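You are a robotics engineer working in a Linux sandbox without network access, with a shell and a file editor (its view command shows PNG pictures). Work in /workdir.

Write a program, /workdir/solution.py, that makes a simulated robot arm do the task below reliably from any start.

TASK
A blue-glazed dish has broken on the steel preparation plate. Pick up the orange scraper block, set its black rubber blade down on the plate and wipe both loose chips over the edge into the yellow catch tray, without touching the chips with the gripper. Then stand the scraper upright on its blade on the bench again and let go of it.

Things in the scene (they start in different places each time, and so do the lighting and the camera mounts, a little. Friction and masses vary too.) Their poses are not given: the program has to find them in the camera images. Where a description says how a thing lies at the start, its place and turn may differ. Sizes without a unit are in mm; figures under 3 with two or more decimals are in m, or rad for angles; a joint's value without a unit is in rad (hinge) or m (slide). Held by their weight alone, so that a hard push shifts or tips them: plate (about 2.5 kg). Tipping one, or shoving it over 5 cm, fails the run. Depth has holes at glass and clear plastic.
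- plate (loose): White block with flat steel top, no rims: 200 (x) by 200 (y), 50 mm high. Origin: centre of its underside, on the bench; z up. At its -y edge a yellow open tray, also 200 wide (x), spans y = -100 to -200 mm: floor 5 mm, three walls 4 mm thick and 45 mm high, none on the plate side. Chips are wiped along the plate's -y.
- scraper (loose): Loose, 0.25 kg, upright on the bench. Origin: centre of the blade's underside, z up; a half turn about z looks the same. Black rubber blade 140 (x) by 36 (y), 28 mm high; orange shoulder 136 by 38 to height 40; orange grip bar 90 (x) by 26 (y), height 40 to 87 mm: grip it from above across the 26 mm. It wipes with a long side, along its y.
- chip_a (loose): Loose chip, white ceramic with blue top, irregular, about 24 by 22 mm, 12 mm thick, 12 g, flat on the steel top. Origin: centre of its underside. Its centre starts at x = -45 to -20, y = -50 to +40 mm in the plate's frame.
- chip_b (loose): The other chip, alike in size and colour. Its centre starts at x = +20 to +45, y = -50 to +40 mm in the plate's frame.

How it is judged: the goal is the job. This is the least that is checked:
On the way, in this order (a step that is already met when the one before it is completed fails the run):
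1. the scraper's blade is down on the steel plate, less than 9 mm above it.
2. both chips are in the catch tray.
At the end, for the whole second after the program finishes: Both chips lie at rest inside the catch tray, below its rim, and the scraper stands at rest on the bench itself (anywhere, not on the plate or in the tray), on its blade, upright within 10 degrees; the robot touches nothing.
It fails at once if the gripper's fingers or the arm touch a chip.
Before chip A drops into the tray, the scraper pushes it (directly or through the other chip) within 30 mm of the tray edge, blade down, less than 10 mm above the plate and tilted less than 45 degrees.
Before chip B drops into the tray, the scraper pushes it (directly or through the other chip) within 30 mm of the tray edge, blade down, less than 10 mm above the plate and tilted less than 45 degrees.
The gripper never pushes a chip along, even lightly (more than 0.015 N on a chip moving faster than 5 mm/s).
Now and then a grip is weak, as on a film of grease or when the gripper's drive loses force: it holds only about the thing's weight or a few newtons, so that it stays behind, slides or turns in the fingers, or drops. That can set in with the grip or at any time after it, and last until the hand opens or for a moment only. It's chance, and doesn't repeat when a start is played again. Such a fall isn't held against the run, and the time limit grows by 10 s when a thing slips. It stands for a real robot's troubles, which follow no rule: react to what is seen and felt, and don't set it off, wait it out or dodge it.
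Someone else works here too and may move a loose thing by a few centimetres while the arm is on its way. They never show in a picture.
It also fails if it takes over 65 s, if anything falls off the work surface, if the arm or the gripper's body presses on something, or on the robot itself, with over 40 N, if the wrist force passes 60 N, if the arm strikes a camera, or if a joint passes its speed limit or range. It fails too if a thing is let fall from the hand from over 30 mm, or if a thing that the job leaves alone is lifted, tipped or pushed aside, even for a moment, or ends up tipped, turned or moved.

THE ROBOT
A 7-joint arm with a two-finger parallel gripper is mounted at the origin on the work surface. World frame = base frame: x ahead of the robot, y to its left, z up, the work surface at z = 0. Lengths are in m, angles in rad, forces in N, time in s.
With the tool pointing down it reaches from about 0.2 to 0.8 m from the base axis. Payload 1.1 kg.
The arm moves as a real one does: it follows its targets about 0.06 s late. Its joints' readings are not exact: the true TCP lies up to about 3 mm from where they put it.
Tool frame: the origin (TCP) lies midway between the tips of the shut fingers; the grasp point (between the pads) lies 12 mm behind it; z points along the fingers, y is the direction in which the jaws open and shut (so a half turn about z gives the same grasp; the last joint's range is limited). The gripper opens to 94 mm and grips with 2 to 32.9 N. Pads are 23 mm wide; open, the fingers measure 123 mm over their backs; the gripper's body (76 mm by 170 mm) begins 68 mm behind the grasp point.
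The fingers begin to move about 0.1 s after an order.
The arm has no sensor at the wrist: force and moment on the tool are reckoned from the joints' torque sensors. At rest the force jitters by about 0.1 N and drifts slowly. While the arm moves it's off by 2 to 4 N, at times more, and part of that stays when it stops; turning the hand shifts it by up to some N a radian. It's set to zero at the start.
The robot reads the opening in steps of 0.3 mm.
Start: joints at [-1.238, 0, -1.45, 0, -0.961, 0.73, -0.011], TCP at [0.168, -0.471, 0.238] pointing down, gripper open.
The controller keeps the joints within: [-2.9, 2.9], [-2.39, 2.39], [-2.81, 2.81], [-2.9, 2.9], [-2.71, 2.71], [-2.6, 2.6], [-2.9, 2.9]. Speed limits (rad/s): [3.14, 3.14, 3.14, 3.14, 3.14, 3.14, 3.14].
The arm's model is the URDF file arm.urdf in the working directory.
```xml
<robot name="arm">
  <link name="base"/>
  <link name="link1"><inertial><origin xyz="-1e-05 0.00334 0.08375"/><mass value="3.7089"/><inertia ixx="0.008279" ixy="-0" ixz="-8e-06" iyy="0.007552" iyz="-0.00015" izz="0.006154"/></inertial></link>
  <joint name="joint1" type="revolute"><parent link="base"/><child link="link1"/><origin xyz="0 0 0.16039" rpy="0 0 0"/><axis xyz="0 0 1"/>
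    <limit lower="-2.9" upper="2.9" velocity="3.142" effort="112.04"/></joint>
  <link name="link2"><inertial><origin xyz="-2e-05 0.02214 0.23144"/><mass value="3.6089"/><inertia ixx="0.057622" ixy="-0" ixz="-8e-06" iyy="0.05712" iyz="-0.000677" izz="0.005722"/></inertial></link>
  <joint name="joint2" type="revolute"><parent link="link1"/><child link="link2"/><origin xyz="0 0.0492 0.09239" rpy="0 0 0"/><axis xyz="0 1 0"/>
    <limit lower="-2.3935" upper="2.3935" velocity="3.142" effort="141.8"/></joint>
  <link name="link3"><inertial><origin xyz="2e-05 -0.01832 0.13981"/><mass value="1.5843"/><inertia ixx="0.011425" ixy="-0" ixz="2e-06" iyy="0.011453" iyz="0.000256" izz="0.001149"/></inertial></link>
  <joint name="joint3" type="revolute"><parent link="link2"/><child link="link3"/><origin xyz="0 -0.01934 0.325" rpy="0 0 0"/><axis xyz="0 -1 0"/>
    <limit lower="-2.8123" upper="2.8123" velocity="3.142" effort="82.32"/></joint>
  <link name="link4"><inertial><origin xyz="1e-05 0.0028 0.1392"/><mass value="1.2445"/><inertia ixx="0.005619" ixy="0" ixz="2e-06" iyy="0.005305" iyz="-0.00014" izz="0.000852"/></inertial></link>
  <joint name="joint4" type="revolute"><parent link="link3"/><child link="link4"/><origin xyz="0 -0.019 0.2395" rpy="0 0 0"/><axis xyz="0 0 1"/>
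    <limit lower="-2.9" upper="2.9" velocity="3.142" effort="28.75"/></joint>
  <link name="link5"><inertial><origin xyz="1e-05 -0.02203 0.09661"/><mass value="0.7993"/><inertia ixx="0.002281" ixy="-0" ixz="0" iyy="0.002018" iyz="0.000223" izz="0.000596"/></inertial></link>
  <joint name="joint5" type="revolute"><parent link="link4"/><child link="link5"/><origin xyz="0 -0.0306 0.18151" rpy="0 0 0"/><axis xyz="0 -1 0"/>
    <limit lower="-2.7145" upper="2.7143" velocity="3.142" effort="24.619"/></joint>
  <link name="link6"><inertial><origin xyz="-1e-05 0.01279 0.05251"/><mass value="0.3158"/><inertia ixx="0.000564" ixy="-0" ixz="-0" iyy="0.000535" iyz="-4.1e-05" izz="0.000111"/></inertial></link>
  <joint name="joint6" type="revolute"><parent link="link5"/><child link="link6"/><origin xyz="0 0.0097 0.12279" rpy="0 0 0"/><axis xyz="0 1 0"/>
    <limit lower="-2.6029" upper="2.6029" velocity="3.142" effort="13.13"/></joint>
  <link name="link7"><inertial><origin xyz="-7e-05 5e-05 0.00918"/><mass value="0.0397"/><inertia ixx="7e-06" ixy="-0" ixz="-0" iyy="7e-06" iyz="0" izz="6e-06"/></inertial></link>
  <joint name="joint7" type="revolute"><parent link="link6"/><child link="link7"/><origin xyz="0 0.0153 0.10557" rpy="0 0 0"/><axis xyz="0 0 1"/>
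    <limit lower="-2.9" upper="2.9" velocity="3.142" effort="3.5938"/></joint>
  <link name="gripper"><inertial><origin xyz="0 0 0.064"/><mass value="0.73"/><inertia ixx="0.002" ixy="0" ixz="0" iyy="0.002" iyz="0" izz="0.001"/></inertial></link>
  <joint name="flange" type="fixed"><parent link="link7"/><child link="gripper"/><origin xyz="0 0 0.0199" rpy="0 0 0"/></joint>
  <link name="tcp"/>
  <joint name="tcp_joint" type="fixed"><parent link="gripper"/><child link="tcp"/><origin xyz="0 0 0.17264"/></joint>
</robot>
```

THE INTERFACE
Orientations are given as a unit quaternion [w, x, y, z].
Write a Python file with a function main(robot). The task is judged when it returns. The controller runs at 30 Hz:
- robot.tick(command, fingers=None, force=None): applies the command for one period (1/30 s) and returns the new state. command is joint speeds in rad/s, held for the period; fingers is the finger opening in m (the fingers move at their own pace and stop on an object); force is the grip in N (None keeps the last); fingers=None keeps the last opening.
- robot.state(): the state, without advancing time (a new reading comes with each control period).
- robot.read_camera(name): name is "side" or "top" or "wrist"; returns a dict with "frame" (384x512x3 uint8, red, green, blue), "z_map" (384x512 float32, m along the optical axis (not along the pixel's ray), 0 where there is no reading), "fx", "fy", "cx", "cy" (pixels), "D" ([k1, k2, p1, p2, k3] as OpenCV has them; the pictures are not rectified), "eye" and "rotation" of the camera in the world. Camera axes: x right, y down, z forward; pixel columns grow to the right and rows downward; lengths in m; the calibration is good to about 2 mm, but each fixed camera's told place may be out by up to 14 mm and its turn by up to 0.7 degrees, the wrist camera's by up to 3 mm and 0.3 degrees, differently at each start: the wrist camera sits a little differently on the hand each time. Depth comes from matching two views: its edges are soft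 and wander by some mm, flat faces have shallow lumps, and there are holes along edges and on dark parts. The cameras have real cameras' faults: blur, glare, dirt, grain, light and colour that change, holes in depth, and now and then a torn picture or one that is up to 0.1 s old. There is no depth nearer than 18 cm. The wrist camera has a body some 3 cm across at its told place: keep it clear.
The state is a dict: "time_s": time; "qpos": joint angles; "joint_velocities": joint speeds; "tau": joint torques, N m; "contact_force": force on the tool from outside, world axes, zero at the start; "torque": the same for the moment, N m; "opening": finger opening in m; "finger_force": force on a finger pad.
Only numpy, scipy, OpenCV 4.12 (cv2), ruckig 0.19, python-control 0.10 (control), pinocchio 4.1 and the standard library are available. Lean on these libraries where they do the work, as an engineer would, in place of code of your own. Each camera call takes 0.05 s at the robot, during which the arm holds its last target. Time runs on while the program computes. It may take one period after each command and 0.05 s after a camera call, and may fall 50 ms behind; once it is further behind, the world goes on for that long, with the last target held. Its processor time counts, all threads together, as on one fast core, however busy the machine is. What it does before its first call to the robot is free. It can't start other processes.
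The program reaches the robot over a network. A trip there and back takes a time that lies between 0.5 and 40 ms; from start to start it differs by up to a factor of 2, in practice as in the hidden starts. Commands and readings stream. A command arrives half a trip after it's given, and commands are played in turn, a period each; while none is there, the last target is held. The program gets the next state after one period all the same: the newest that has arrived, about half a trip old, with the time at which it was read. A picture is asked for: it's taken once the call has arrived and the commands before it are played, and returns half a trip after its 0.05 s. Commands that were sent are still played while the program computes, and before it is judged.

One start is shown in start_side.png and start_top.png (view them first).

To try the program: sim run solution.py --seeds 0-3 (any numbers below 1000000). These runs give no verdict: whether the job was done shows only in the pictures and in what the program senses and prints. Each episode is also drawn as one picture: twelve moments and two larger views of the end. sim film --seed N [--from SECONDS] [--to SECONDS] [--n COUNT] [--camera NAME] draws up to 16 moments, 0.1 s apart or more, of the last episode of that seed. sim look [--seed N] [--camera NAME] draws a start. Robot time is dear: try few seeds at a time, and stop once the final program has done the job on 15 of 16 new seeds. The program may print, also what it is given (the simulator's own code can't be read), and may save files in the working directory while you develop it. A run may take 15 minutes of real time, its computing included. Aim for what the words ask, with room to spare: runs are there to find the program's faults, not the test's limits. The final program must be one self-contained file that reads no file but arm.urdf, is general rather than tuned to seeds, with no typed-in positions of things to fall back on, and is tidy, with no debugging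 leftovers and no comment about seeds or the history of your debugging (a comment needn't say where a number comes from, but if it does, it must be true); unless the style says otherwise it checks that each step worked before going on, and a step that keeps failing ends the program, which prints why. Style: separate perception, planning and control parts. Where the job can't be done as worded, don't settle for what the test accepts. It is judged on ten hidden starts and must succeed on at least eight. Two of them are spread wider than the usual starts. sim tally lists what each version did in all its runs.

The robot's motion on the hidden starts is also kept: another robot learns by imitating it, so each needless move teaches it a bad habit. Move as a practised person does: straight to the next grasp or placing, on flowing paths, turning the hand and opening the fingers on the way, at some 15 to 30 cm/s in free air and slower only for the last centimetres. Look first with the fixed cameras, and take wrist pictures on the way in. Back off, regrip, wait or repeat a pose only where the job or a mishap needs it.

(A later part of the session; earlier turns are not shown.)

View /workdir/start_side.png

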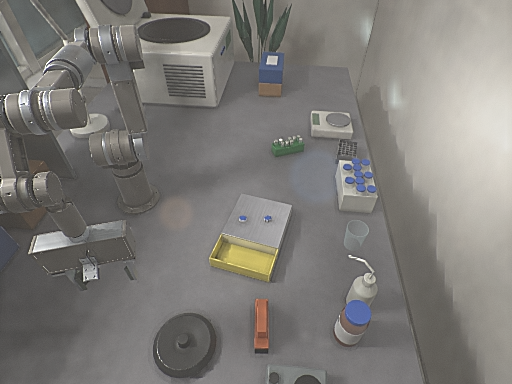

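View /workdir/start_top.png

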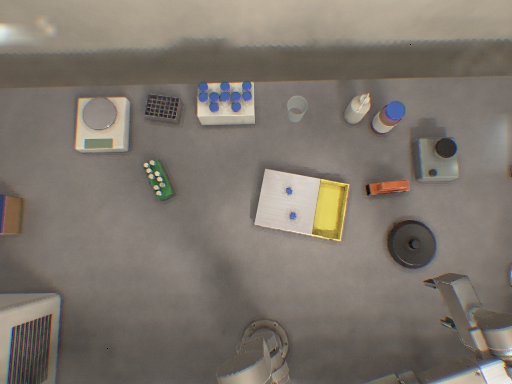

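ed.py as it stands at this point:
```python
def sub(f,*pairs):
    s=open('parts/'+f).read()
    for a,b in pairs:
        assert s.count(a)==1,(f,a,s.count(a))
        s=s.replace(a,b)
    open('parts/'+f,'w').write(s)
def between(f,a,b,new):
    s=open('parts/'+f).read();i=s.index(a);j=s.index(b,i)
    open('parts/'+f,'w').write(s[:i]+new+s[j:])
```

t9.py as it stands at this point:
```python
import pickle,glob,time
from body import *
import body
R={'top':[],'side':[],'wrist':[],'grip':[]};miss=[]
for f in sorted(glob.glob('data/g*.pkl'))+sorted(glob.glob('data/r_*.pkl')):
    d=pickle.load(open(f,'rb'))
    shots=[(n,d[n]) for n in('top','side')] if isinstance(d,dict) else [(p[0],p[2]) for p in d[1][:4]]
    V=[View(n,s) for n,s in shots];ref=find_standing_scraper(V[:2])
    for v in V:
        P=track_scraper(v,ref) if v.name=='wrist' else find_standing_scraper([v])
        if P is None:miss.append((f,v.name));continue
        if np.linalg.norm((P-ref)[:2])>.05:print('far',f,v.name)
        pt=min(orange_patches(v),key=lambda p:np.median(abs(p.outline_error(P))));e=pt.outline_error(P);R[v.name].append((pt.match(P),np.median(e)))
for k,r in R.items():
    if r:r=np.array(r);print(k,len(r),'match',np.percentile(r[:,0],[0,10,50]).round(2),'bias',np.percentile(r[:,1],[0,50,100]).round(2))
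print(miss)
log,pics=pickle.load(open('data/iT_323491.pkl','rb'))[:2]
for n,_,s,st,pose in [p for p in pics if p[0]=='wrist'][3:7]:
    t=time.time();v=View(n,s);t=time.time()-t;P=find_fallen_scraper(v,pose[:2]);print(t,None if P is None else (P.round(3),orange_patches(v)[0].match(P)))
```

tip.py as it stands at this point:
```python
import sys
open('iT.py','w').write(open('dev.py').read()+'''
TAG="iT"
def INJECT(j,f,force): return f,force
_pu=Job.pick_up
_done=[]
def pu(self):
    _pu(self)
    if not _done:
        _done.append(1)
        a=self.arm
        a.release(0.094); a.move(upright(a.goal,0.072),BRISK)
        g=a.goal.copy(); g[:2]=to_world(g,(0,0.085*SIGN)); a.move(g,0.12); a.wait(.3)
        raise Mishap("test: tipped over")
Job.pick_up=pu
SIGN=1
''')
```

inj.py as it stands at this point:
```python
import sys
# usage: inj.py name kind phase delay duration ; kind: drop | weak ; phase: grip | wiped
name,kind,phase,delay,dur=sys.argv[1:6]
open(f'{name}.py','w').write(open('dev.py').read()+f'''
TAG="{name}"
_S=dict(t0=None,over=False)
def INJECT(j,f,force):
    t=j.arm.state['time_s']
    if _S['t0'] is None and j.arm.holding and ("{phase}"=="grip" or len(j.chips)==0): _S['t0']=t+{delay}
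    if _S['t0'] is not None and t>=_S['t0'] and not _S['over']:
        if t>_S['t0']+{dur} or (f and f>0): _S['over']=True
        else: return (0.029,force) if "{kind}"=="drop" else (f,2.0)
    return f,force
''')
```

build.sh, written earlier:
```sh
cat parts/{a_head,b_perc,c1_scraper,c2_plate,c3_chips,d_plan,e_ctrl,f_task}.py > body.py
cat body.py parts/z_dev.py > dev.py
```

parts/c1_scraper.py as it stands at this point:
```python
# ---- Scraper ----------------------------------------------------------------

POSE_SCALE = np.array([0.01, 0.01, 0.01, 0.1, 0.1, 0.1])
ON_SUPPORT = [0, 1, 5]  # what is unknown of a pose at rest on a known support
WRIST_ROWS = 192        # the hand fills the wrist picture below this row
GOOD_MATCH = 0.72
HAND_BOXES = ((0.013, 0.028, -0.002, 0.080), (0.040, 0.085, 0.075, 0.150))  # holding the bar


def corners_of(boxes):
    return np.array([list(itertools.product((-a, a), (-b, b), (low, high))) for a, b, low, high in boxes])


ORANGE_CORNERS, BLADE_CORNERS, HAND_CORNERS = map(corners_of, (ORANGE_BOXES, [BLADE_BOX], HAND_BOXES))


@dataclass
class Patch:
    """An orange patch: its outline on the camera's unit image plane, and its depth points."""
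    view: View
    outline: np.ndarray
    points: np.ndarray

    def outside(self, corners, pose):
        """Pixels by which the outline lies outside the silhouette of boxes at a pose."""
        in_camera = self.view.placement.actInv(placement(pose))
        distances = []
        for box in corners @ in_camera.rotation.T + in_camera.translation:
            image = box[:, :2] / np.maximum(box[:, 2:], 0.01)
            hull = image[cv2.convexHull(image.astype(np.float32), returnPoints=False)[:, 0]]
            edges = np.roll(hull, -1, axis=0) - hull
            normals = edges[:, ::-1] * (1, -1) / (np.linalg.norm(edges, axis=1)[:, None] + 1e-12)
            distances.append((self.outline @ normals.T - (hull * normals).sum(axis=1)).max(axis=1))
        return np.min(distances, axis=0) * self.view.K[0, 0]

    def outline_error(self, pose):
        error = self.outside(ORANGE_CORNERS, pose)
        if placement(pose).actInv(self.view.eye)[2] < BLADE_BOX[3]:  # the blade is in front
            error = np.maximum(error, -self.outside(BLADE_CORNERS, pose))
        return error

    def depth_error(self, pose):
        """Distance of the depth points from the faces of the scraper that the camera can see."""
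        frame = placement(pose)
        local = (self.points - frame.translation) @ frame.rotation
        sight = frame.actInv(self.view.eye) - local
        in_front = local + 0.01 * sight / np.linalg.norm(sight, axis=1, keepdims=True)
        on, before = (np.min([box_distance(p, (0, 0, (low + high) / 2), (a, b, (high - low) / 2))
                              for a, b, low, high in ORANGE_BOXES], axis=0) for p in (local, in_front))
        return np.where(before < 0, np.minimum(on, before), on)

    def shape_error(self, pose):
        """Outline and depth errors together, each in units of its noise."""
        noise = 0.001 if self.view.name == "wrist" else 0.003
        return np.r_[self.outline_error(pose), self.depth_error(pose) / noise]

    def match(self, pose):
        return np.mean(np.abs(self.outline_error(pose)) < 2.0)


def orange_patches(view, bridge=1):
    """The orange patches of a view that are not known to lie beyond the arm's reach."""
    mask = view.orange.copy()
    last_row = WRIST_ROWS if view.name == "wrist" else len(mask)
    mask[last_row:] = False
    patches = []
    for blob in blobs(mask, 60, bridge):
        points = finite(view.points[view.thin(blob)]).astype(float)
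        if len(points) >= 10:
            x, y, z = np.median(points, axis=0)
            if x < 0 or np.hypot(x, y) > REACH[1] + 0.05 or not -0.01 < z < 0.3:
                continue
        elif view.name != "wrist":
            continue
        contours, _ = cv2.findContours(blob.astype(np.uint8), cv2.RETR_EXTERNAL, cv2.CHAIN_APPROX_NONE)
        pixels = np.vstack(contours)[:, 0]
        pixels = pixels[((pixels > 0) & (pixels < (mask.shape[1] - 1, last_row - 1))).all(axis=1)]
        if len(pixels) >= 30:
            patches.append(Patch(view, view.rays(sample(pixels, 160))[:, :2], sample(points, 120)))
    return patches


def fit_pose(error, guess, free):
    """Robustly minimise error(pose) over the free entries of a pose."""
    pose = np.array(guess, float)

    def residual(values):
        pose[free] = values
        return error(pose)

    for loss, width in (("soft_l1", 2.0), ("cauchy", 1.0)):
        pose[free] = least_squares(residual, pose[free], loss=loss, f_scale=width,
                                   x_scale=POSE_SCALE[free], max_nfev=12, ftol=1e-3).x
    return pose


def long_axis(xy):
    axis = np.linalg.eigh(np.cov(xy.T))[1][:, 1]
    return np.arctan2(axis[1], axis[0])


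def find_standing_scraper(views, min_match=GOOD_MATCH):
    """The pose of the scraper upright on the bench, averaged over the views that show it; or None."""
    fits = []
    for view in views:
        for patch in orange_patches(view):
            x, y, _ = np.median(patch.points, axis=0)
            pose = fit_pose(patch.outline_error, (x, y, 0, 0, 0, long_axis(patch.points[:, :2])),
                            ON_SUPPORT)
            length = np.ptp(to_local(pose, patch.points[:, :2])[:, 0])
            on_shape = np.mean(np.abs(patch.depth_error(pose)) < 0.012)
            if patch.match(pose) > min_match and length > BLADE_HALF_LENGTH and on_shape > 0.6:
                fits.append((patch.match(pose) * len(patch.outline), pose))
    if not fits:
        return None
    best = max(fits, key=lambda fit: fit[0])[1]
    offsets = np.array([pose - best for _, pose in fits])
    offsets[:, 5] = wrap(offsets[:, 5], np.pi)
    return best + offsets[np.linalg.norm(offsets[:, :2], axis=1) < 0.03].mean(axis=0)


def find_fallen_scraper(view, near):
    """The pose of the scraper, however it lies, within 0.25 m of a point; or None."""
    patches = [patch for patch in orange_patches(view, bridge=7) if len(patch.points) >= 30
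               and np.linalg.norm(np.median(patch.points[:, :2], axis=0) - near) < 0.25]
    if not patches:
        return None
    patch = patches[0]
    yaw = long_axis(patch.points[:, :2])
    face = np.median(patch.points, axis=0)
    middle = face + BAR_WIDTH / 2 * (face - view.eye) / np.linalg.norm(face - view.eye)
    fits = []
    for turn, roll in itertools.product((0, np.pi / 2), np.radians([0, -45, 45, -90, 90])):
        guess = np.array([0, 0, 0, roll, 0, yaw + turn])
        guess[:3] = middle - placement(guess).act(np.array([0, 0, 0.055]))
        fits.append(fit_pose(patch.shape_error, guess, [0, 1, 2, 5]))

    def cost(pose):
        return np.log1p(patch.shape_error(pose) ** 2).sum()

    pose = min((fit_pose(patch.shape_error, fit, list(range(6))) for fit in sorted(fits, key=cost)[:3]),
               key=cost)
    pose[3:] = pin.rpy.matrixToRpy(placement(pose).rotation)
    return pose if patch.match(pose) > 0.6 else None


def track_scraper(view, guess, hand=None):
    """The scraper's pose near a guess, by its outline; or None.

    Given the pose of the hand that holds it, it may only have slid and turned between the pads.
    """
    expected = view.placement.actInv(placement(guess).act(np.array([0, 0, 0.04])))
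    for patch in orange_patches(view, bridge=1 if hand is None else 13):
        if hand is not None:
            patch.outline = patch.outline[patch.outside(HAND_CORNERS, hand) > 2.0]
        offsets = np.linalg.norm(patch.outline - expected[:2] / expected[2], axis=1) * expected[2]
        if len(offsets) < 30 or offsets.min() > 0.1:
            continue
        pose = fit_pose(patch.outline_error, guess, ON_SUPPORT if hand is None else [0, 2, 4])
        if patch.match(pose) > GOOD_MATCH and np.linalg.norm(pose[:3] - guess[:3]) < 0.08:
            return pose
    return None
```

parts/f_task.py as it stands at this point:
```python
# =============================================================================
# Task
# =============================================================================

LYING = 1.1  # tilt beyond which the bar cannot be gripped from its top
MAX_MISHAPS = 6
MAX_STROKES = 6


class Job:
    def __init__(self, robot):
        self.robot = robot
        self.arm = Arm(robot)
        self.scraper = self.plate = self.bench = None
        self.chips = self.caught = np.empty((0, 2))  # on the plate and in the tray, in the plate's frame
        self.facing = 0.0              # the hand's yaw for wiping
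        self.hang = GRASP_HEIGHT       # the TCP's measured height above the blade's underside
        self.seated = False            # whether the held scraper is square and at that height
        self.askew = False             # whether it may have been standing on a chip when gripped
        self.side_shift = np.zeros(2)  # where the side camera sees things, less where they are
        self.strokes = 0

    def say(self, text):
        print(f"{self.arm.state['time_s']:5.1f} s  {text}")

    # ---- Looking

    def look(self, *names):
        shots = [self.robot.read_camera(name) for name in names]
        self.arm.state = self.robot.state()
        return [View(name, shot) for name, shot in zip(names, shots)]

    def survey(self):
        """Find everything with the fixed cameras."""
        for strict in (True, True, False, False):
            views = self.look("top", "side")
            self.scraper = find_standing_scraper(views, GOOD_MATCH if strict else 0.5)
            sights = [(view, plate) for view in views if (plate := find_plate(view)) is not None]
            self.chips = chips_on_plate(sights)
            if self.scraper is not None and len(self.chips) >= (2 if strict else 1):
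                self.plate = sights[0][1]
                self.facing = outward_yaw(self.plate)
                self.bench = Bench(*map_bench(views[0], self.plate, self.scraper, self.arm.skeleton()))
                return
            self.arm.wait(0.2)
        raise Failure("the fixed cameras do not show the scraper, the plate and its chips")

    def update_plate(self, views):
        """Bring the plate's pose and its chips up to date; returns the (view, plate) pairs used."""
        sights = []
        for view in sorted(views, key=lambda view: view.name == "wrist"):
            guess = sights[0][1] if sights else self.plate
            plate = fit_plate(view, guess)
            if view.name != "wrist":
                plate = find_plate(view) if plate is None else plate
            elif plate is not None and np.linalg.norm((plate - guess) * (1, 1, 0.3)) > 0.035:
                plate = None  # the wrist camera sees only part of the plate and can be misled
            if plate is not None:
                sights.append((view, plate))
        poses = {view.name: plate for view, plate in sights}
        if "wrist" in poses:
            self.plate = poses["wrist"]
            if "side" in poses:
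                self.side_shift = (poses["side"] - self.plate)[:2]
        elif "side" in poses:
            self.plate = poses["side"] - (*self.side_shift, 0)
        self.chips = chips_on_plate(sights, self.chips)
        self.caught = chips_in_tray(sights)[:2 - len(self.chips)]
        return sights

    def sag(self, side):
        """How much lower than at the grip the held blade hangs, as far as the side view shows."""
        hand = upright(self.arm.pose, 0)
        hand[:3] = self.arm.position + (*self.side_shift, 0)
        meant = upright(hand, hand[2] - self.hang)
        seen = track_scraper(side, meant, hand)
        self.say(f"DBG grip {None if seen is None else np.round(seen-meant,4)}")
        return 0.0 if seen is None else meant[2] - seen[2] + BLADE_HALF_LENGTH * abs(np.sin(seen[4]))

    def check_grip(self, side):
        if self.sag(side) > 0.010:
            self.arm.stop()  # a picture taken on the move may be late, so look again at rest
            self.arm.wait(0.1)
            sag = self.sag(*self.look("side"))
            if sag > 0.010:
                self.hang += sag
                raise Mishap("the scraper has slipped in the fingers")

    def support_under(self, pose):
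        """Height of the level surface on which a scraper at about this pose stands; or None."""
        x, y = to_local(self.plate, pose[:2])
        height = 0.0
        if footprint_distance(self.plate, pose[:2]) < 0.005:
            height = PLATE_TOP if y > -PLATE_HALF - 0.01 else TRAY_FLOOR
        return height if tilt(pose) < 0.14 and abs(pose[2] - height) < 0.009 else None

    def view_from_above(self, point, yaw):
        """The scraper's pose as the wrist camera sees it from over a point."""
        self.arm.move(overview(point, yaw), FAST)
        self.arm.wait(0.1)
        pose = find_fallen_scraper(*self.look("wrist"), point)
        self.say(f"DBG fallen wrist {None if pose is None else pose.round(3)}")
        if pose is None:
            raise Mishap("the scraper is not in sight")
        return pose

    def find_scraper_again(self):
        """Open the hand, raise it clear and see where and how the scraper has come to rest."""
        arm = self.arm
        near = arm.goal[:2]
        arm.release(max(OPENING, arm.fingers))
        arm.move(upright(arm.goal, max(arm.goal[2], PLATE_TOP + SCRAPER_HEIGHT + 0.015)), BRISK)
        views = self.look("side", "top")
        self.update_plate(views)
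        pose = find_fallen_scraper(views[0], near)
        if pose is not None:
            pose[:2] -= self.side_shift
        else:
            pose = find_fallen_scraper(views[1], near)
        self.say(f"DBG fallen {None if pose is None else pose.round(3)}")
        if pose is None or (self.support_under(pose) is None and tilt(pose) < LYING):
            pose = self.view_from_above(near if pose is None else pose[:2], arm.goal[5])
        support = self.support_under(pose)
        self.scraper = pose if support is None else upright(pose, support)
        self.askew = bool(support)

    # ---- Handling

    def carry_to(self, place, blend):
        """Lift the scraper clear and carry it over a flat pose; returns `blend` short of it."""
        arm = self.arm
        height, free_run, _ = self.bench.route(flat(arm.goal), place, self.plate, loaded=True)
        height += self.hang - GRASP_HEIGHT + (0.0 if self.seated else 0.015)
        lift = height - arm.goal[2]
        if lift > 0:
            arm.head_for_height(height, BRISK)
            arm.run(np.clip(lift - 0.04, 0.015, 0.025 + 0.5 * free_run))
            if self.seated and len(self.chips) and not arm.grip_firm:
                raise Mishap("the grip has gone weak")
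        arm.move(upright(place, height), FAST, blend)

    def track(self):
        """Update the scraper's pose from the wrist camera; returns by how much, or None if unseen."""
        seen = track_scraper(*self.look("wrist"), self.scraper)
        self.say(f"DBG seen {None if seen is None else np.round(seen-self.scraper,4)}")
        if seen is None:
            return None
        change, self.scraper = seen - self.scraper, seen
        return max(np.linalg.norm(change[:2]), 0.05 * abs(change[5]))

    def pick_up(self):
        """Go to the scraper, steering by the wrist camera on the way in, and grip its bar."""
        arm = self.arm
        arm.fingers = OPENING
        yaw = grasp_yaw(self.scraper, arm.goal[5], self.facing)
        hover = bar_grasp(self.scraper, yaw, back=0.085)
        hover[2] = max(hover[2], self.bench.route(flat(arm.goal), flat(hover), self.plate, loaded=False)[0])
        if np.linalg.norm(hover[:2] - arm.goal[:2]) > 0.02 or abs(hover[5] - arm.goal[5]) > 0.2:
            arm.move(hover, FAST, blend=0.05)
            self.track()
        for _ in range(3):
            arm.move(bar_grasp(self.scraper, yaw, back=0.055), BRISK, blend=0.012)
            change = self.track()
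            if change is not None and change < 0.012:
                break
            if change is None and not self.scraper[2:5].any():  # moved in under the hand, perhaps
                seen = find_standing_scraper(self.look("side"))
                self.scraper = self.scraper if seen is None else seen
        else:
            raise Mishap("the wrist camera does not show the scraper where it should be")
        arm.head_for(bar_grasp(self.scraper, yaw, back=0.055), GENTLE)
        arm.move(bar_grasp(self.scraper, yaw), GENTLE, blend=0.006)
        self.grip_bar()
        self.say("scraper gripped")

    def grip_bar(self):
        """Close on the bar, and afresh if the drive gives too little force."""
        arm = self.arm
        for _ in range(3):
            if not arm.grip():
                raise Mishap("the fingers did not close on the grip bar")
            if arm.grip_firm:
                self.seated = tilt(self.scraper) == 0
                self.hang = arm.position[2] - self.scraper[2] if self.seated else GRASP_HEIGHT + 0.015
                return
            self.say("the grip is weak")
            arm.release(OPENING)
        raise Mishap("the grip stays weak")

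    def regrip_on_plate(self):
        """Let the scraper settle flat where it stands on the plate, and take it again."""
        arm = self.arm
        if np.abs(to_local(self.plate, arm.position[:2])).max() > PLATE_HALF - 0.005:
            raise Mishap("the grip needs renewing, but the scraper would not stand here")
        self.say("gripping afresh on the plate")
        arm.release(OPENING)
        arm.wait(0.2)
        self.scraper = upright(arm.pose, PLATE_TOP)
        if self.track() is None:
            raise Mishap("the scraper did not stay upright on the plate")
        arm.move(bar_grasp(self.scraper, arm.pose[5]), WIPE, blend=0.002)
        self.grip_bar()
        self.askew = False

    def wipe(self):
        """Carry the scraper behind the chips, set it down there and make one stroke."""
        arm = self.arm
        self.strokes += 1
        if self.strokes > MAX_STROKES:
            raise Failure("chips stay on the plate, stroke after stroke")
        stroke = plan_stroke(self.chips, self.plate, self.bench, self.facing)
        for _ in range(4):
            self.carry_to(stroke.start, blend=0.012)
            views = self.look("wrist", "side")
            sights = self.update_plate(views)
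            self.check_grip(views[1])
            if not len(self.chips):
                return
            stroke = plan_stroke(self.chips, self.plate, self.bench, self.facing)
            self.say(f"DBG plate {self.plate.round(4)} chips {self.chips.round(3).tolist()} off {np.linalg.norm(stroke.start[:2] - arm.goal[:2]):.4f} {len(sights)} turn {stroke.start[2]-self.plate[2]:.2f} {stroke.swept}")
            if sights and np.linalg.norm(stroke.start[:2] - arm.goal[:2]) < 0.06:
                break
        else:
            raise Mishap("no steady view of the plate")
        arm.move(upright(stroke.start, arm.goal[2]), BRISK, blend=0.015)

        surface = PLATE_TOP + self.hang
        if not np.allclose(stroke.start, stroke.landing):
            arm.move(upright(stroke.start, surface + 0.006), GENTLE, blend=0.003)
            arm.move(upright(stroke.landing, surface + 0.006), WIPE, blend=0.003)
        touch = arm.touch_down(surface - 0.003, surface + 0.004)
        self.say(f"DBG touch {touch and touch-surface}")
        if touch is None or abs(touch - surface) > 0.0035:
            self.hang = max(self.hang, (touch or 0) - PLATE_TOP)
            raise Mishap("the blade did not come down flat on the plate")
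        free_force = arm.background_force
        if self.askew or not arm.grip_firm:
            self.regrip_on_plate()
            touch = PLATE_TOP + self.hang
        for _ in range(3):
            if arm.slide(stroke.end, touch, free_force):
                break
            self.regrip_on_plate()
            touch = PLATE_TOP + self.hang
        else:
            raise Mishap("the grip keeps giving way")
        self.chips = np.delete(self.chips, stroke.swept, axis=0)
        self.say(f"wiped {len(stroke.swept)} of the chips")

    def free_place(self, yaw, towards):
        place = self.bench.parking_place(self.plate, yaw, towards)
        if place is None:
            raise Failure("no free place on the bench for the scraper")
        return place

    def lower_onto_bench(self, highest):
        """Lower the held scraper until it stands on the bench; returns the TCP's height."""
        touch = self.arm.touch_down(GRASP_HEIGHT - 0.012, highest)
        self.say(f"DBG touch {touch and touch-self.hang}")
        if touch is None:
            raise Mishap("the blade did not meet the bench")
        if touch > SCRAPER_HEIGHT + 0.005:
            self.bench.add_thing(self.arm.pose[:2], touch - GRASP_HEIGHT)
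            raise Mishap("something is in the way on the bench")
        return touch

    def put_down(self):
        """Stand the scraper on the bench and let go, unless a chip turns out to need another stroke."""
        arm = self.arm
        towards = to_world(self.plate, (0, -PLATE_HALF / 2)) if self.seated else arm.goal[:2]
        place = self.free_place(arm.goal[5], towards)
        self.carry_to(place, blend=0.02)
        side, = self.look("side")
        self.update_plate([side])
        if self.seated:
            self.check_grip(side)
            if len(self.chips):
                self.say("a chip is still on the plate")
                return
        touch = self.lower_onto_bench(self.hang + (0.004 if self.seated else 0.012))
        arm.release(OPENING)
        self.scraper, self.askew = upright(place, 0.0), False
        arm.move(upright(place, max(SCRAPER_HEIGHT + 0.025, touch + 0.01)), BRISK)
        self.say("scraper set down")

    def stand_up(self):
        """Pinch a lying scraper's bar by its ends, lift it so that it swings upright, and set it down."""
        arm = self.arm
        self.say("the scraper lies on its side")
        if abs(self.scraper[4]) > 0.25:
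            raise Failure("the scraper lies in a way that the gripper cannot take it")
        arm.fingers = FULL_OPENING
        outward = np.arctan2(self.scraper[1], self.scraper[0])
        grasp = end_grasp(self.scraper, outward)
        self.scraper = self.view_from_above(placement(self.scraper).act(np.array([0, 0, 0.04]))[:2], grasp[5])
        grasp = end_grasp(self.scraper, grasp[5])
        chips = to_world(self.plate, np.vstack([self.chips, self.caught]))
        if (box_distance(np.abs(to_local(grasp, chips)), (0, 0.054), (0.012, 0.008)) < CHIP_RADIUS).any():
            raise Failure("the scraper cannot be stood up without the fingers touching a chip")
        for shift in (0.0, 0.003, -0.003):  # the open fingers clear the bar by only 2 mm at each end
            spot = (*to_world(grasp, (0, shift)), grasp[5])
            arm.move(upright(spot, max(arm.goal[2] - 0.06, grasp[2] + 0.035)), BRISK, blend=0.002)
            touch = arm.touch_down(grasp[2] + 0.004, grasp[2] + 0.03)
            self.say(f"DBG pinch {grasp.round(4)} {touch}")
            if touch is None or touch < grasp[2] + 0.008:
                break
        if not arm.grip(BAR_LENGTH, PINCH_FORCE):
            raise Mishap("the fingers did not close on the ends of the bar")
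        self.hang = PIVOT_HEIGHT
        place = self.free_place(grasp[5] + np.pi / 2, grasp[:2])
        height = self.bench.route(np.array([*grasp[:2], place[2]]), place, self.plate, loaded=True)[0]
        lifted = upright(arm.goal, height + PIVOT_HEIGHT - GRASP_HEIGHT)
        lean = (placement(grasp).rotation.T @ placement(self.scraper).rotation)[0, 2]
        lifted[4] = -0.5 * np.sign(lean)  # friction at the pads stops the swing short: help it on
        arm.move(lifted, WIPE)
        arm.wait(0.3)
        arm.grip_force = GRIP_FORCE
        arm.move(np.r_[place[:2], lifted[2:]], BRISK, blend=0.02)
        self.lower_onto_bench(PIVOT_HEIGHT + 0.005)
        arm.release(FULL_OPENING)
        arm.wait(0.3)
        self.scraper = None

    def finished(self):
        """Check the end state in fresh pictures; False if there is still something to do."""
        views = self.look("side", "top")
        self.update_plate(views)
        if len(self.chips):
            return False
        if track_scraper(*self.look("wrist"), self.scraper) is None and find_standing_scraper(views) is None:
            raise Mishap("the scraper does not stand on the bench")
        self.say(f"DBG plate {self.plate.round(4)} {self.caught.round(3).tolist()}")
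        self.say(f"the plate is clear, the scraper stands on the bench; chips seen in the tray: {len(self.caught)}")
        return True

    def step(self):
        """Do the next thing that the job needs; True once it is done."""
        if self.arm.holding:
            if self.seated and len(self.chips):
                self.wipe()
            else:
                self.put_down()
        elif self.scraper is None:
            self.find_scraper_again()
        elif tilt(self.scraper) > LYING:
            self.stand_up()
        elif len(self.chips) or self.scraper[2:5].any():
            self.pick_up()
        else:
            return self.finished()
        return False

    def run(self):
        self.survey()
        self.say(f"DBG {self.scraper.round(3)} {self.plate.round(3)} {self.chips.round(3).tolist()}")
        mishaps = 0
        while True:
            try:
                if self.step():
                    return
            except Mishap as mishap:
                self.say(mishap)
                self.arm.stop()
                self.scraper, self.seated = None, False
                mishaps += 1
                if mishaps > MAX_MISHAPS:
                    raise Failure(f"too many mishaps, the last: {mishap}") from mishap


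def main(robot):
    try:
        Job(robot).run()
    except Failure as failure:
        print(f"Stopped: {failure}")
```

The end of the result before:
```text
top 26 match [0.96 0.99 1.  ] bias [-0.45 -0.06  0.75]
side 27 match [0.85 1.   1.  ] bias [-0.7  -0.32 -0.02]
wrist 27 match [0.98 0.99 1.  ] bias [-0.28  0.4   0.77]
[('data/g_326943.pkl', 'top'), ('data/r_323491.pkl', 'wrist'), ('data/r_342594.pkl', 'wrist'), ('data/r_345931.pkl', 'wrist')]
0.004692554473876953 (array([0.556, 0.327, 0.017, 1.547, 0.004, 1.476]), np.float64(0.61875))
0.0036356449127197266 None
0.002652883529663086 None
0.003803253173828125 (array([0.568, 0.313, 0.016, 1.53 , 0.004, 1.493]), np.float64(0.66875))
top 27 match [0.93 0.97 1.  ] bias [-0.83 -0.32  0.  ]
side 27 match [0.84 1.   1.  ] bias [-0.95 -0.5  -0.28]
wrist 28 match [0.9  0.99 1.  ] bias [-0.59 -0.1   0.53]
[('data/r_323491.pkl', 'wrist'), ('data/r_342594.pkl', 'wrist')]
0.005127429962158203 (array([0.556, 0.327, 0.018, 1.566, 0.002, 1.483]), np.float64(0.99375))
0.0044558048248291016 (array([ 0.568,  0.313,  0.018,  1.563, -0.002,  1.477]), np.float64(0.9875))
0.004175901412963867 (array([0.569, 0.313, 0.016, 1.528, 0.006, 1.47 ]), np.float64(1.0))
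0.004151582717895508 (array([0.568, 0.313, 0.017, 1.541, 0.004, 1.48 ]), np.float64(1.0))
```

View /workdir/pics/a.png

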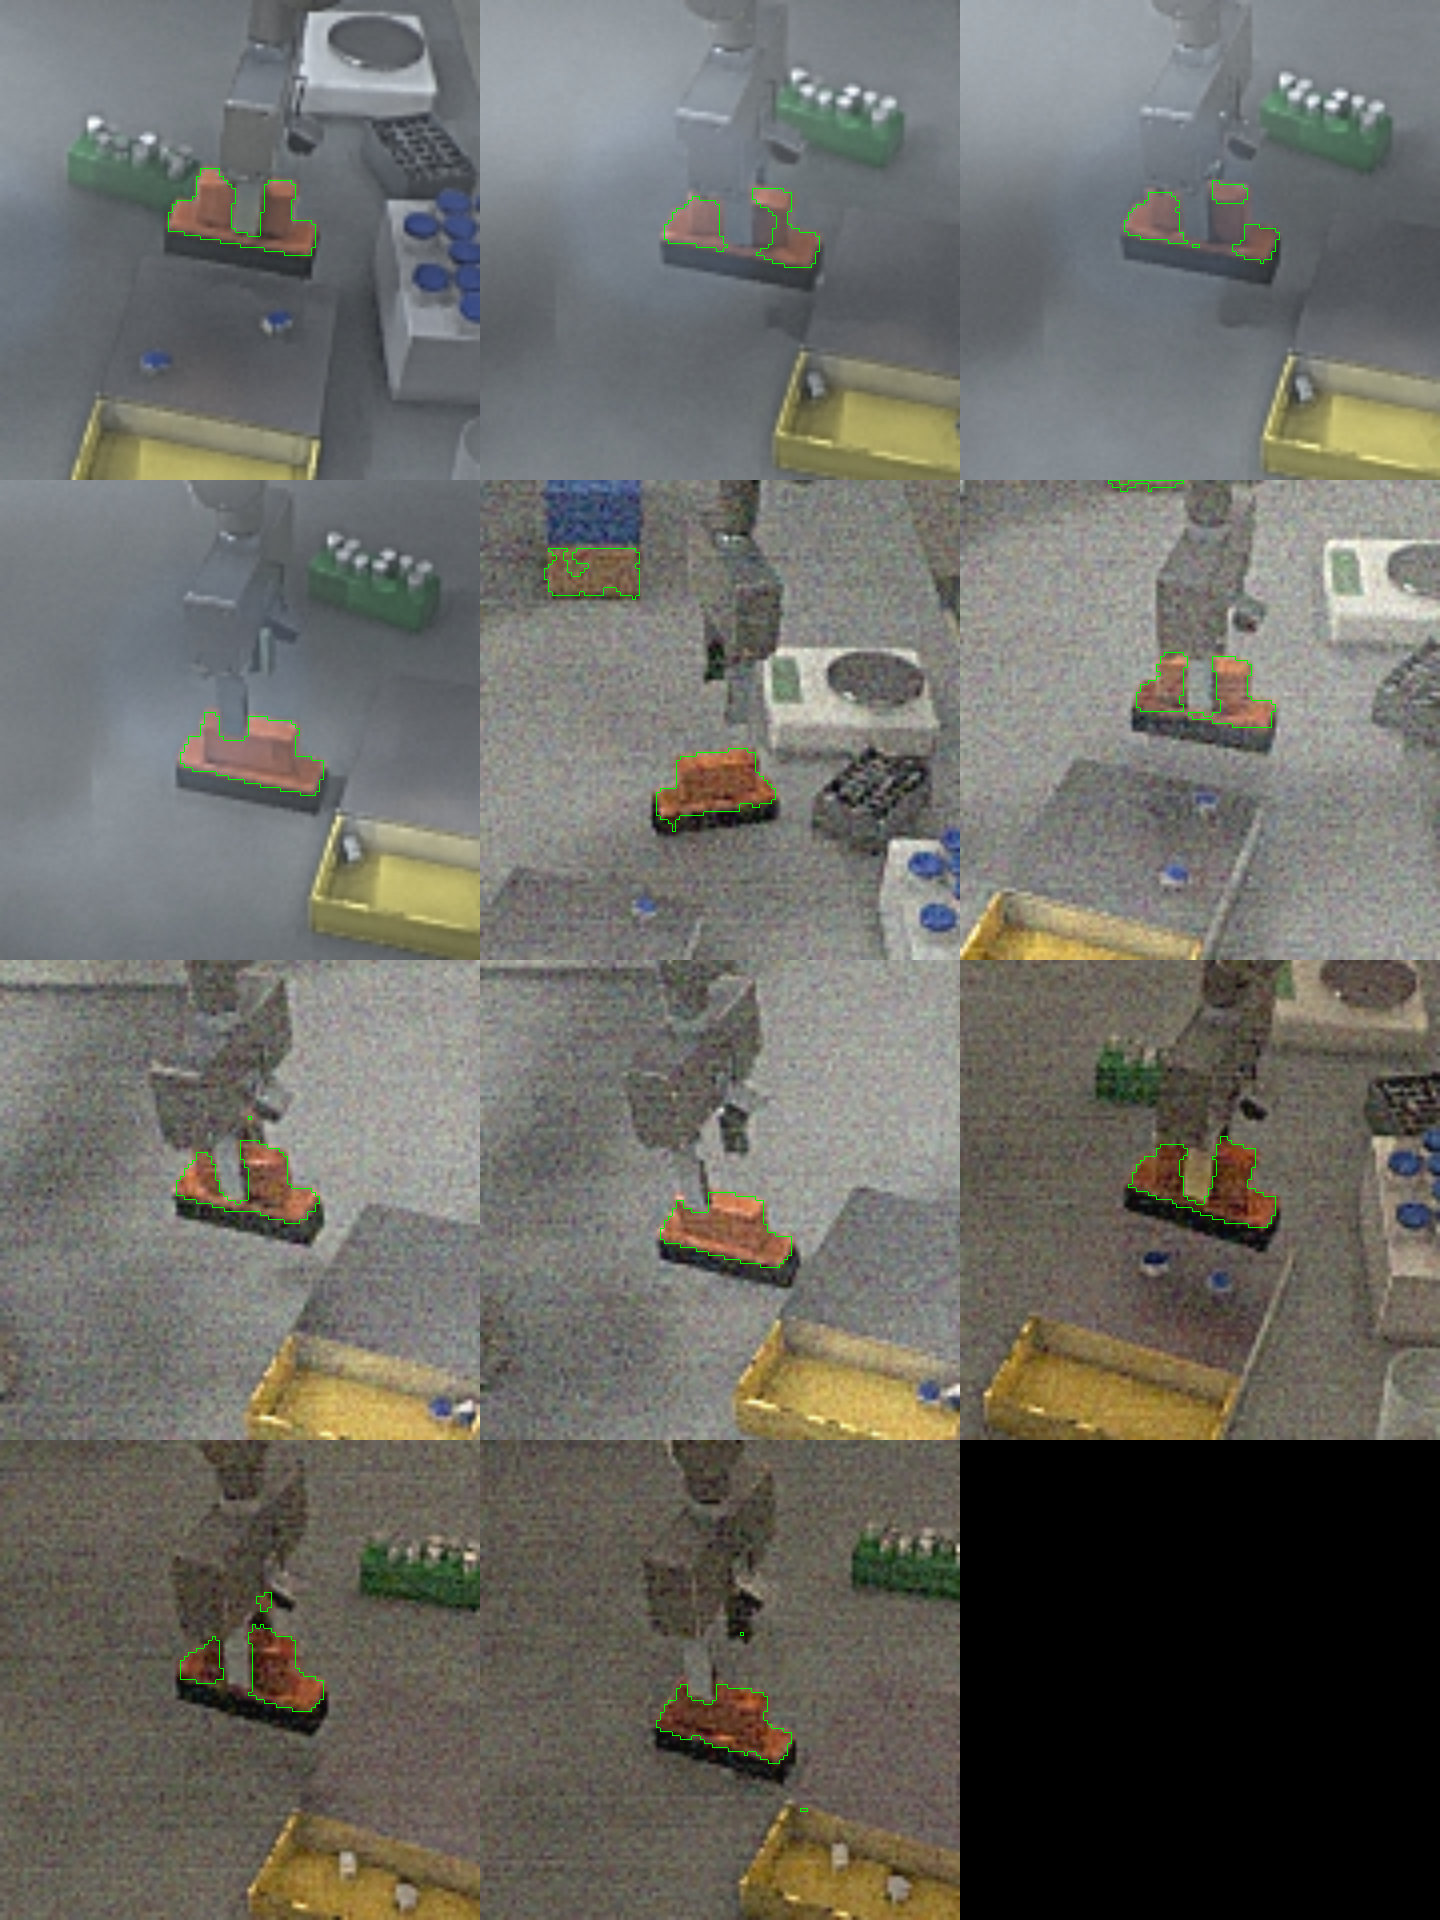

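```bash
cd /workdir; python3 - <<'E'
from ed import *
sub('b_perc.py',("hue > 350","hue > 335"))
between('c1_scraper.py','        pose = fit_pose(patch.outline_error, guess, ON_SUPPORT if','    return None\n\n\n','''        ray = view.R @ (*patch.outline.mean(axis=0), 1)
        under_patch = view.eye + ray * (guess[2] + 0.05 - view.eye[2]) / ray[2]
        for start in [guess] if hand is not None else [guess, np.r_[under_patch[:2], guess[2:]]]:
            pose = fit_pose(patch.outline_error, start, ON_SUPPORT if hand is None else [0, 2, 4])
            if patch.match(pose) > GOOD_MATCH and np.linalg.norm(pose[:3] - guess[:3]) < 0.08:
                return pose
''')
between('f_task.py','    def sag(','    def support_under','''    def sag(self, side):
        """How much lower than at the grip the held blade clearly hangs in the side view."""
        hand = upright(self.arm.pose, 0)
        hand[:3] = self.arm.position + (*self.side_shift, 0)
        meant = upright(hand, hand[2] - self.hang)
        seen = track_scraper(side, meant, hand)
        self.say(f"DBG grip {None if seen is None else np.round(seen-meant,4)}")
        sag = 0.0 if seen is None else meant[2] - seen[2] + BLADE_HALF_LENGTH * abs(np.sin(seen[4]))
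        return min(sag, 0.035) if sag > 0.010 else 0.0

''')
sub('f_task.py',("            self.check_grip(views[1])\n",""),
('''        surface = PLATE_TOP + self.hang
        if not np.allclose(stroke.start, stroke.landing):
            arm.move(upright(stroke.start, surface + 0.006), GENTLE, blend=0.003)
            arm.move(upright(stroke.landing, surface + 0.006), WIPE, blend=0.003)
        touch = arm.touch_down(surface - 0.003, surface + 0.004)
        self.say(f"DBG touch {touch and touch-surface}")
        if touch is None or abs(touch - surface) > 0.0035:
            self.hang = max(self.hang, (touch or 0) - PLATE_TOP)
            raise Mishap("the blade did not come down flat on the plate")
        free_force = arm.background_force
        if self.askew or not arm.grip_firm:
            self.regrip_on_plate()
            touch = PLATE_TOP + self.hang
        for _ in range(3):
            if arm.slide(stroke.end, touch, free_force):
                break
            self.regrip_on_plate()
            touch = PLATE_TOP + self.hang
''','''        free_force = self.land_on_plate(stroke, self.sag(views[1]))
        for _ in range(3):
            if arm.slide(stroke.end, PLATE_TOP + self.hang, free_force):
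                break
            self.regrip_on_plate()
'''),
('''blend=0.015)

        free_force''','''blend=0.015)
        free_force'''),
('''    def wipe(self):''','''    def land_on_plate(self, stroke, sag):
        """Set the blade down flat behind the chips; returns the force reading from before the touch."""
        arm = self.arm
        expected = PLATE_TOP + self.hang
        if not np.allclose(stroke.start, stroke.landing):
            arm.move(upright(stroke.start, expected + sag + 0.006), GENTLE, blend=0.003)
            arm.move(upright(stroke.landing, arm.goal[2]), WIPE, blend=0.003)
        touch = arm.touch_down(expected - 0.006, expected + sag + 0.004)
        self.say(f"DBG touch {touch and touch-expected}")
        if touch is None:
            raise Mishap("the blade did not meet the plate")
        self.hang = touch - PLATE_TOP
        if touch > expected + sag + 0.008:
            raise Mishap("the blade met something above the plate")
        free_force = arm.background_force
        if abs(touch - expected) > 0.003 or self.askew or not arm.grip_firm:
            self.regrip_on_plate()
        return free_force

    def wipe(self):'''),
('''        if self.seated:
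            self.check_grip(side)
            if len(self.chips):
                self.say("a chip is still on the plate")
                return
        touch = self.lower_onto_bench(self.hang + (0.004 if self.seated else 0.012))
''','''        if self.seated and len(self.chips):
            self.say("a chip is still on the plate")
            return
        touch = self.lower_onto_bench(self.hang + self.sag(side) + (0.004 if self.seated else 0.012))
'''))
between('f_task.py','''        for _ in range(3):
            arm.move(bar_grasp''','''        arm.head_for(bar_grasp''','''        for attempt in range(4):
            arm.move(bar_grasp(self.scraper, yaw, back=0.055), BRISK, blend=0.012)
            change = self.track()
            if change is None and attempt > 0:
                change = self.track_from_side()
            if change is not None and change < 0.012:
                break
        else:
            raise Mishap("the scraper is not where it should be")
''')
sub('f_task.py',('''    def pick_up(self):''','''    def track_from_side(self):
        """The same, roughly, for a scraper on the bench that the hand or dirt hides from the wrist."""
        seen = None if self.scraper[2:5].any() else find_standing_scraper(self.look("side"))
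        if seen is None:
            return None
        seen[:2] -= self.side_shift
        change = np.linalg.norm((seen - self.scraper)[:2])
        if change > 0.012:
            self.scraper = seen
        return change

    def pick_up(self):'''))
E
bash build.sh; OMP_NUM_THREADS=1 python3 t9.py | head -4; python3 tip.py; sim run iT.py --seeds 22,24
python3 inj.py iF drop grip 1.0 0.06; sim run iF.py --seeds 31
cat dev.py > i2.py; cat >> i2.py <<'E'
TAG='i2'
_ps=plan_stroke
def plan_stroke(chips,plate,bench,facing):
    if len(chips)==2:
        i=int(np.argmin(chips[:,0])); s=_ps(chips[i:i+1]-[.035,0],plate,bench,facing); s.swept=[i]; return s
    return _ps(chips,plate,bench,facing)
E
sim run i2.py --seeds 0
```

```text
top 27 match [0.93 0.97 1.  ] bias [-0.83 -0.33  0.  ]
side 27 match [0.84 1.   1.  ] bias [-0.95 -0.5  -0.28]
wrist 29 match [0.9  0.99 1.  ] bias [-0.59 -0.1   0.53]
[('data/r_323491.pkl', 'wrist')]
seed 22: ran (30.17 s, 0.85 s of it while the program computed)
  peaks (forces smoothed over 0.04 s; joint_speed as a share of its limit): {'wrist_N': 12.36, 'joint_speed': 0.5}
  printed:
      0.1 s  DBG [0.504 0.343 0.    0.    0.    1.495] [0.59  0.104 0.099] [[-0.068, 0.057], [-0.038, -0.01]]
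      3.5 s  DBG seen None
      3.8 s  DBG seen [ 0.0044  0.0071  0.      0.      0.     -0.0202]
      4.7 s  scraper gripped
      6.7 s  test: tipped over
      7.5 s  DBG fallen [0.544 0.342 0.015 1.54  0.059 1.499]
      7.5 s  the scraper lies on its side
      9.4 s  DBG fallen wrist [0.545 0.347 0.016 1.533 0.01  1.484]
     13.4 s  DBG pinch [ 0.6176  0.3404  0.0101  0.      0.     -0.0872] None
     16.5 s  DBG touch -0.005397683577144943
     17.9 s  DBG fallen [ 0.57   0.319 -0.007  0.017  0.081  1.532]
     19.3 s  DBG seen [ 0.0028  0.0072  0.      0.      0.     -0.0277]
     19.6 s  DBG seen [0.0004 0.0002 0.     0.     0.     0.0098]
     20.5 s  scraper gripped
     22.1 s  DBG plate [0.5961 0.1079 0.1062] chips [[-0.039, -0.01], [-0.071, 0.056]] off 0.0079 2 turn 0.09 [0, 1]
     22.2 s  DBG grip [ 0.0001  0.      0.0009  0.     -0.0392  0.    ]
     23.1 s  DBG touch -0.00010106625982513051
     25.4 s  wiped 2 of the chips
     26.7 s  DBG grip [ 0.0052  0.     -0.0059  0.      0.0131  0.    ]
     27.8 s  DBG touch -9.95796596801879e-06
     28.7 s  scraper set down
     28.9 s  DBG plate [0.5951 0.1069 0.1034] [[-0.003, -0.12], [-0.067, -0.119]]
     28.9 s  the plate is clear, the scraper stands on the bench; chips seen in the tray: 2
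    323491
seed 24: ran (28.51 s, 0.97 s of it while the program computed)
  peaks (forces smoothed over 0.04 s; joint_speed as a share of its limit): {'wrist_N': 10.88, 'joint_speed': 0.53}; upsets: ['scraper was moved 35 mm at 1.0 s']
  printed:
      0.1 s  DBG [ 0.496 -0.376  0.     0.     0.    -3.084] [ 0.588 -0.02   0.011] [[0.05, 0.052], [-0.018, 0.013]]
      1.6 s  DBG seen [-0.0252 -0.0135  0.      0.      0.      0.0025]
      2.0 s  DBG seen [-0.0012  0.0007  0.      0.      0.     -0.0134]
      2.9 s  scraper gripped
      4.8 s  test: tipped over
      5.7 s  DBG fallen [ 0.463 -0.354  0.02   1.637  0.021 -3.091]
      5.7 s  the scraper lies on its side
      7.6 s  DBG fallen wrist [ 0.468 -0.35   0.017  1.531 -0.009 -3.092]
     11.3 s  DBG pinch [ 0.4641 -0.2774  0.0108  0.      0.     -1.5208] None
     14.2 s  DBG touch -0.003265656804448472
     15.6 s  DBG fallen [ 0.447 -0.301  0.    -0.063  0.018 -3.099]
     16.9 s  DBG seen [0.0054 0.005  0.     0.     0.     0.0036]
     17.3 s  DBG seen [-0.0007  0.0005  0.      0.      0.      0.0164]
     18.2 s  scraper gripped
     20.3 s  DBG plate [ 5.916e-01 -3.240e-02  5.000e-04] chips [[-0.017, 0.012], [0.051, 0.05]] off 0.0074 2 turn 0.00 [0, 1]
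     20.4 s  DBG grip [-0.0015  0.      0.0003  0.      0.0082  0.    ]
     21.3 s  DBG touch -0.0004147955683968113
     23.5 s  wiped 2 of the chips
     24.9 s  DBG grip [ 0.0052  0.     -0.0037  0.     -0.0181  0.    ]
     26.1 s  DBG touch -0.00016413249162013088
     27.0 s  scraper set down
     27.2 s  DBG plate [ 0.5907 -0.0319  0.0194] [[0.059, -0.115], [0.006, -0.126]]
     27.2 s  the plate is clear, the scraper stands on the bench; chips seen in the tray: 2
    342594
seed 22 drawn, picture: /workdir/pics/film_42_22.png
seed 24 drawn, picture: /workdir/pics/film_42_24.png
2 run
seed 31: ran (42.38 s, 2.86 s of it while the program computed)
  peaks (forces smoothed over 0.04 s; joint_speed as a share of its limit): {'wrist_N': 11.01, 'joint_speed': 0.44}; upsets: ['scraper was moved 18 mm at 1.2 s']
  printed:
      0.1 s  DBG [ 0.514 -0.364  0.     0.     0.     2.93 ] [ 0.58   0.046 -0.022] [[-0.044, -0.069], [0.04, -0.039]]
      1.6 s  DBG seen [0.0017 0.0165 0.     0.     0.     0.004 ]
      2.0 s  DBG seen [ 0.0002  0.0015  0.      0.      0.     -0.0086]
      2.9 s  scraper gripped
      4.6 s  the scraper slid out of the fingers
      4.9 s  DBG fallen [ 0.577 -0.229  0.014  0.945  0.006  2.899]
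      6.2 s  DBG fallen wrist [ 0.586 -0.228  0.012 -0.931 -0.003 -0.258]
      7.1 s  DBG seen [ 0.0019 -0.0024  0.      0.      0.      0.0163]
      7.5 s  DBG seen [-0.001   0.0039  0.      0.      0.     -0.0347]
      8.4 s  the fingers did not close on the grip bar
      9.6 s  DBG fallen [ 0.577 -0.235  0.014  0.911  0.032  2.972]
     10.9 s  DBG fallen wrist [ 0.586 -0.234  0.012  0.88  -0.003  2.982]
     11.7 s  DBG seen [ 0.0018 -0.0018  0.      0.      0.      0.0115]
     12.1 s  DBG seen [ 0.0019 -0.0016  0.      0.      0.      0.0338]
     13.0 s  the fingers did not close on the grip bar
     14.2 s  DBG fallen [ 0.578 -0.236  0.013 -0.827  0.002 -0.117]
     15.5 s  DBG fallen wrist [ 0.586 -0.235  0.011  0.774  0.     3.014]
     16.4 s  DBG seen [ 0.0012 -0.0021  0.      0.      0.      0.0103]
     16.7 s  DBG seen [ 0.0013 -0.0007  0.      0.      0.      0.0128]
     17.6 s  the fingers did not close on the grip bar
     18.8 s  DBG fallen [ 0.579 -0.236  0.011 -0.715  0.006 -0.115]
     20.1 s  DBG fallen wrist [ 0.587 -0.235  0.009  0.688  0.016  3.019]
     20.9 s  DBG seen [ 0.0015 -0.0019  0.      0.      0.      0.0035]
     21.3 s  DBG seen [-0.0001  0.0003  0.      0.      0.     -0.0103]
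     22.2 s  the grip is weak
     22.8 s  the grip is weak
     23.4 s  the grip is weak
     23.6 s  the grip stays weak
     24.6 s  DBG fallen [ 0.578 -0.236  0.01   0.661  0.014  3.01 ]
     25.9 s  DBG fallen wrist [ 0.587 -0.236  0.01   0.635  0.006  3.006]
     26.8 s  DBG seen [ 0.0017 -0.0021  0.      0.      0.      0.0129]
     27.1 s  DBG seen [ 0.0004  0.0006  0.      0.      0.     -0.0044]
     28.0 s  scraper gripped
     29.3 s  DBG grip [-0.0121  0.      0.0232  0.      0.0027  0.    ]
     31.6 s  DBG touch -0.010943496958932514
     32.5 s  scraper set down
     32.5 s  DBG seen [-0.0011 -0.0034  0.      0.      0.     -0.016 ]
     33.4 s  scraper gripped
     35.2 s  DBG plate [ 0.5832  0.0077 -0.1332] chips [[-0.045, -0.069], [0.041, -0.041]] off 0.0116 2 turn -0.00 [0, 1]
     35.3 s  DBG grip [ 0.0032  0.     -0.0018  0.     -0.0153  0.    ]
     36.2 s  DBG touch 2.455090063895049e-05
     37.5 s  wiped 2 of the chips
     38.8 s  DBG grip [ 0.0068  0.     -0.0082  0.      0.0015  0.    ]
     39.9 s  DBG touch -1.8697567154293826e-05
     40.8 s  scraper set down
     41.0 s  DBG plate [ 0.5818  0.0075 -0.1022] [[-0.009, -0.111], [-0.082, -0.116]]
     41.0 s  the plate is clear, the scraper stands on the bench; chips seen in the tray: 2
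    339698
seed 31 drawn, picture: /workdir/pics/film_43_31.png
1 run
seed 0: ran (17.28 s, 0.28 s of it while the program computed)
  peaks (forces smoothed over 0.04 s; joint_speed as a share of its limit): {'wrist_N': 11.02, 'joint_speed': 0.35}
  printed:
      0.1 s  DBG [ 0.426 -0.248  0.     0.     0.     2.095] [ 0.523  0.101 -0.353] [[0.03, -0.017], [-0.072, 0.037]]
      1.6 s  DBG seen [-0.0078  0.0025  0.      0.      0.     -0.0163]
      1.9 s  DBG seen [-0.001  -0.0006  0.      0.      0.      0.0344]
      2.8 s  scraper gripped
      5.2 s  DBG plate [ 0.5062  0.1002 -0.3432] chips [[0.03, -0.016], [-0.072, 0.037]] off 0.0183 2 turn 0.35 [1]
      5.5 s  DBG grip [-0.0001  0.     -0.0088  0.      0.0285  0.    ]
      6.9 s  DBG touch -0.0001765006674730868
      9.1 s  wiped 1 of the chips
     10.2 s  DBG plate [ 0.5048  0.1012 -0.3378] chips [[0.062, -0.073]] off 0.0560 2 turn -0.00 [0]
     10.7 s  DBG grip [-0.0044  0.      0.0114  0.     -0.0409  0.    ]
     11.5 s  DBG touch -4.05544236757871e-05
     12.5 s  wiped 1 of the chips
     13.7 s  DBG grip [-0.0066  0.      0.0012  0.     -0.0092  0.    ]
     14.9 s  DBG touch -1.2985806477502915e-05
     15.8 s  scraper set down
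     16.0 s  DBG plate [ 0.5043  0.1008 -0.3356] [[-0.01, -0.153], [0.075, -0.19]]
     16.0 s  the plate is clear, the scraper stands on the bench; chips seen in the tray: 2
    347590
seed 0 drawn, picture: /workdir/pics/film_44_0.png
1 run
```

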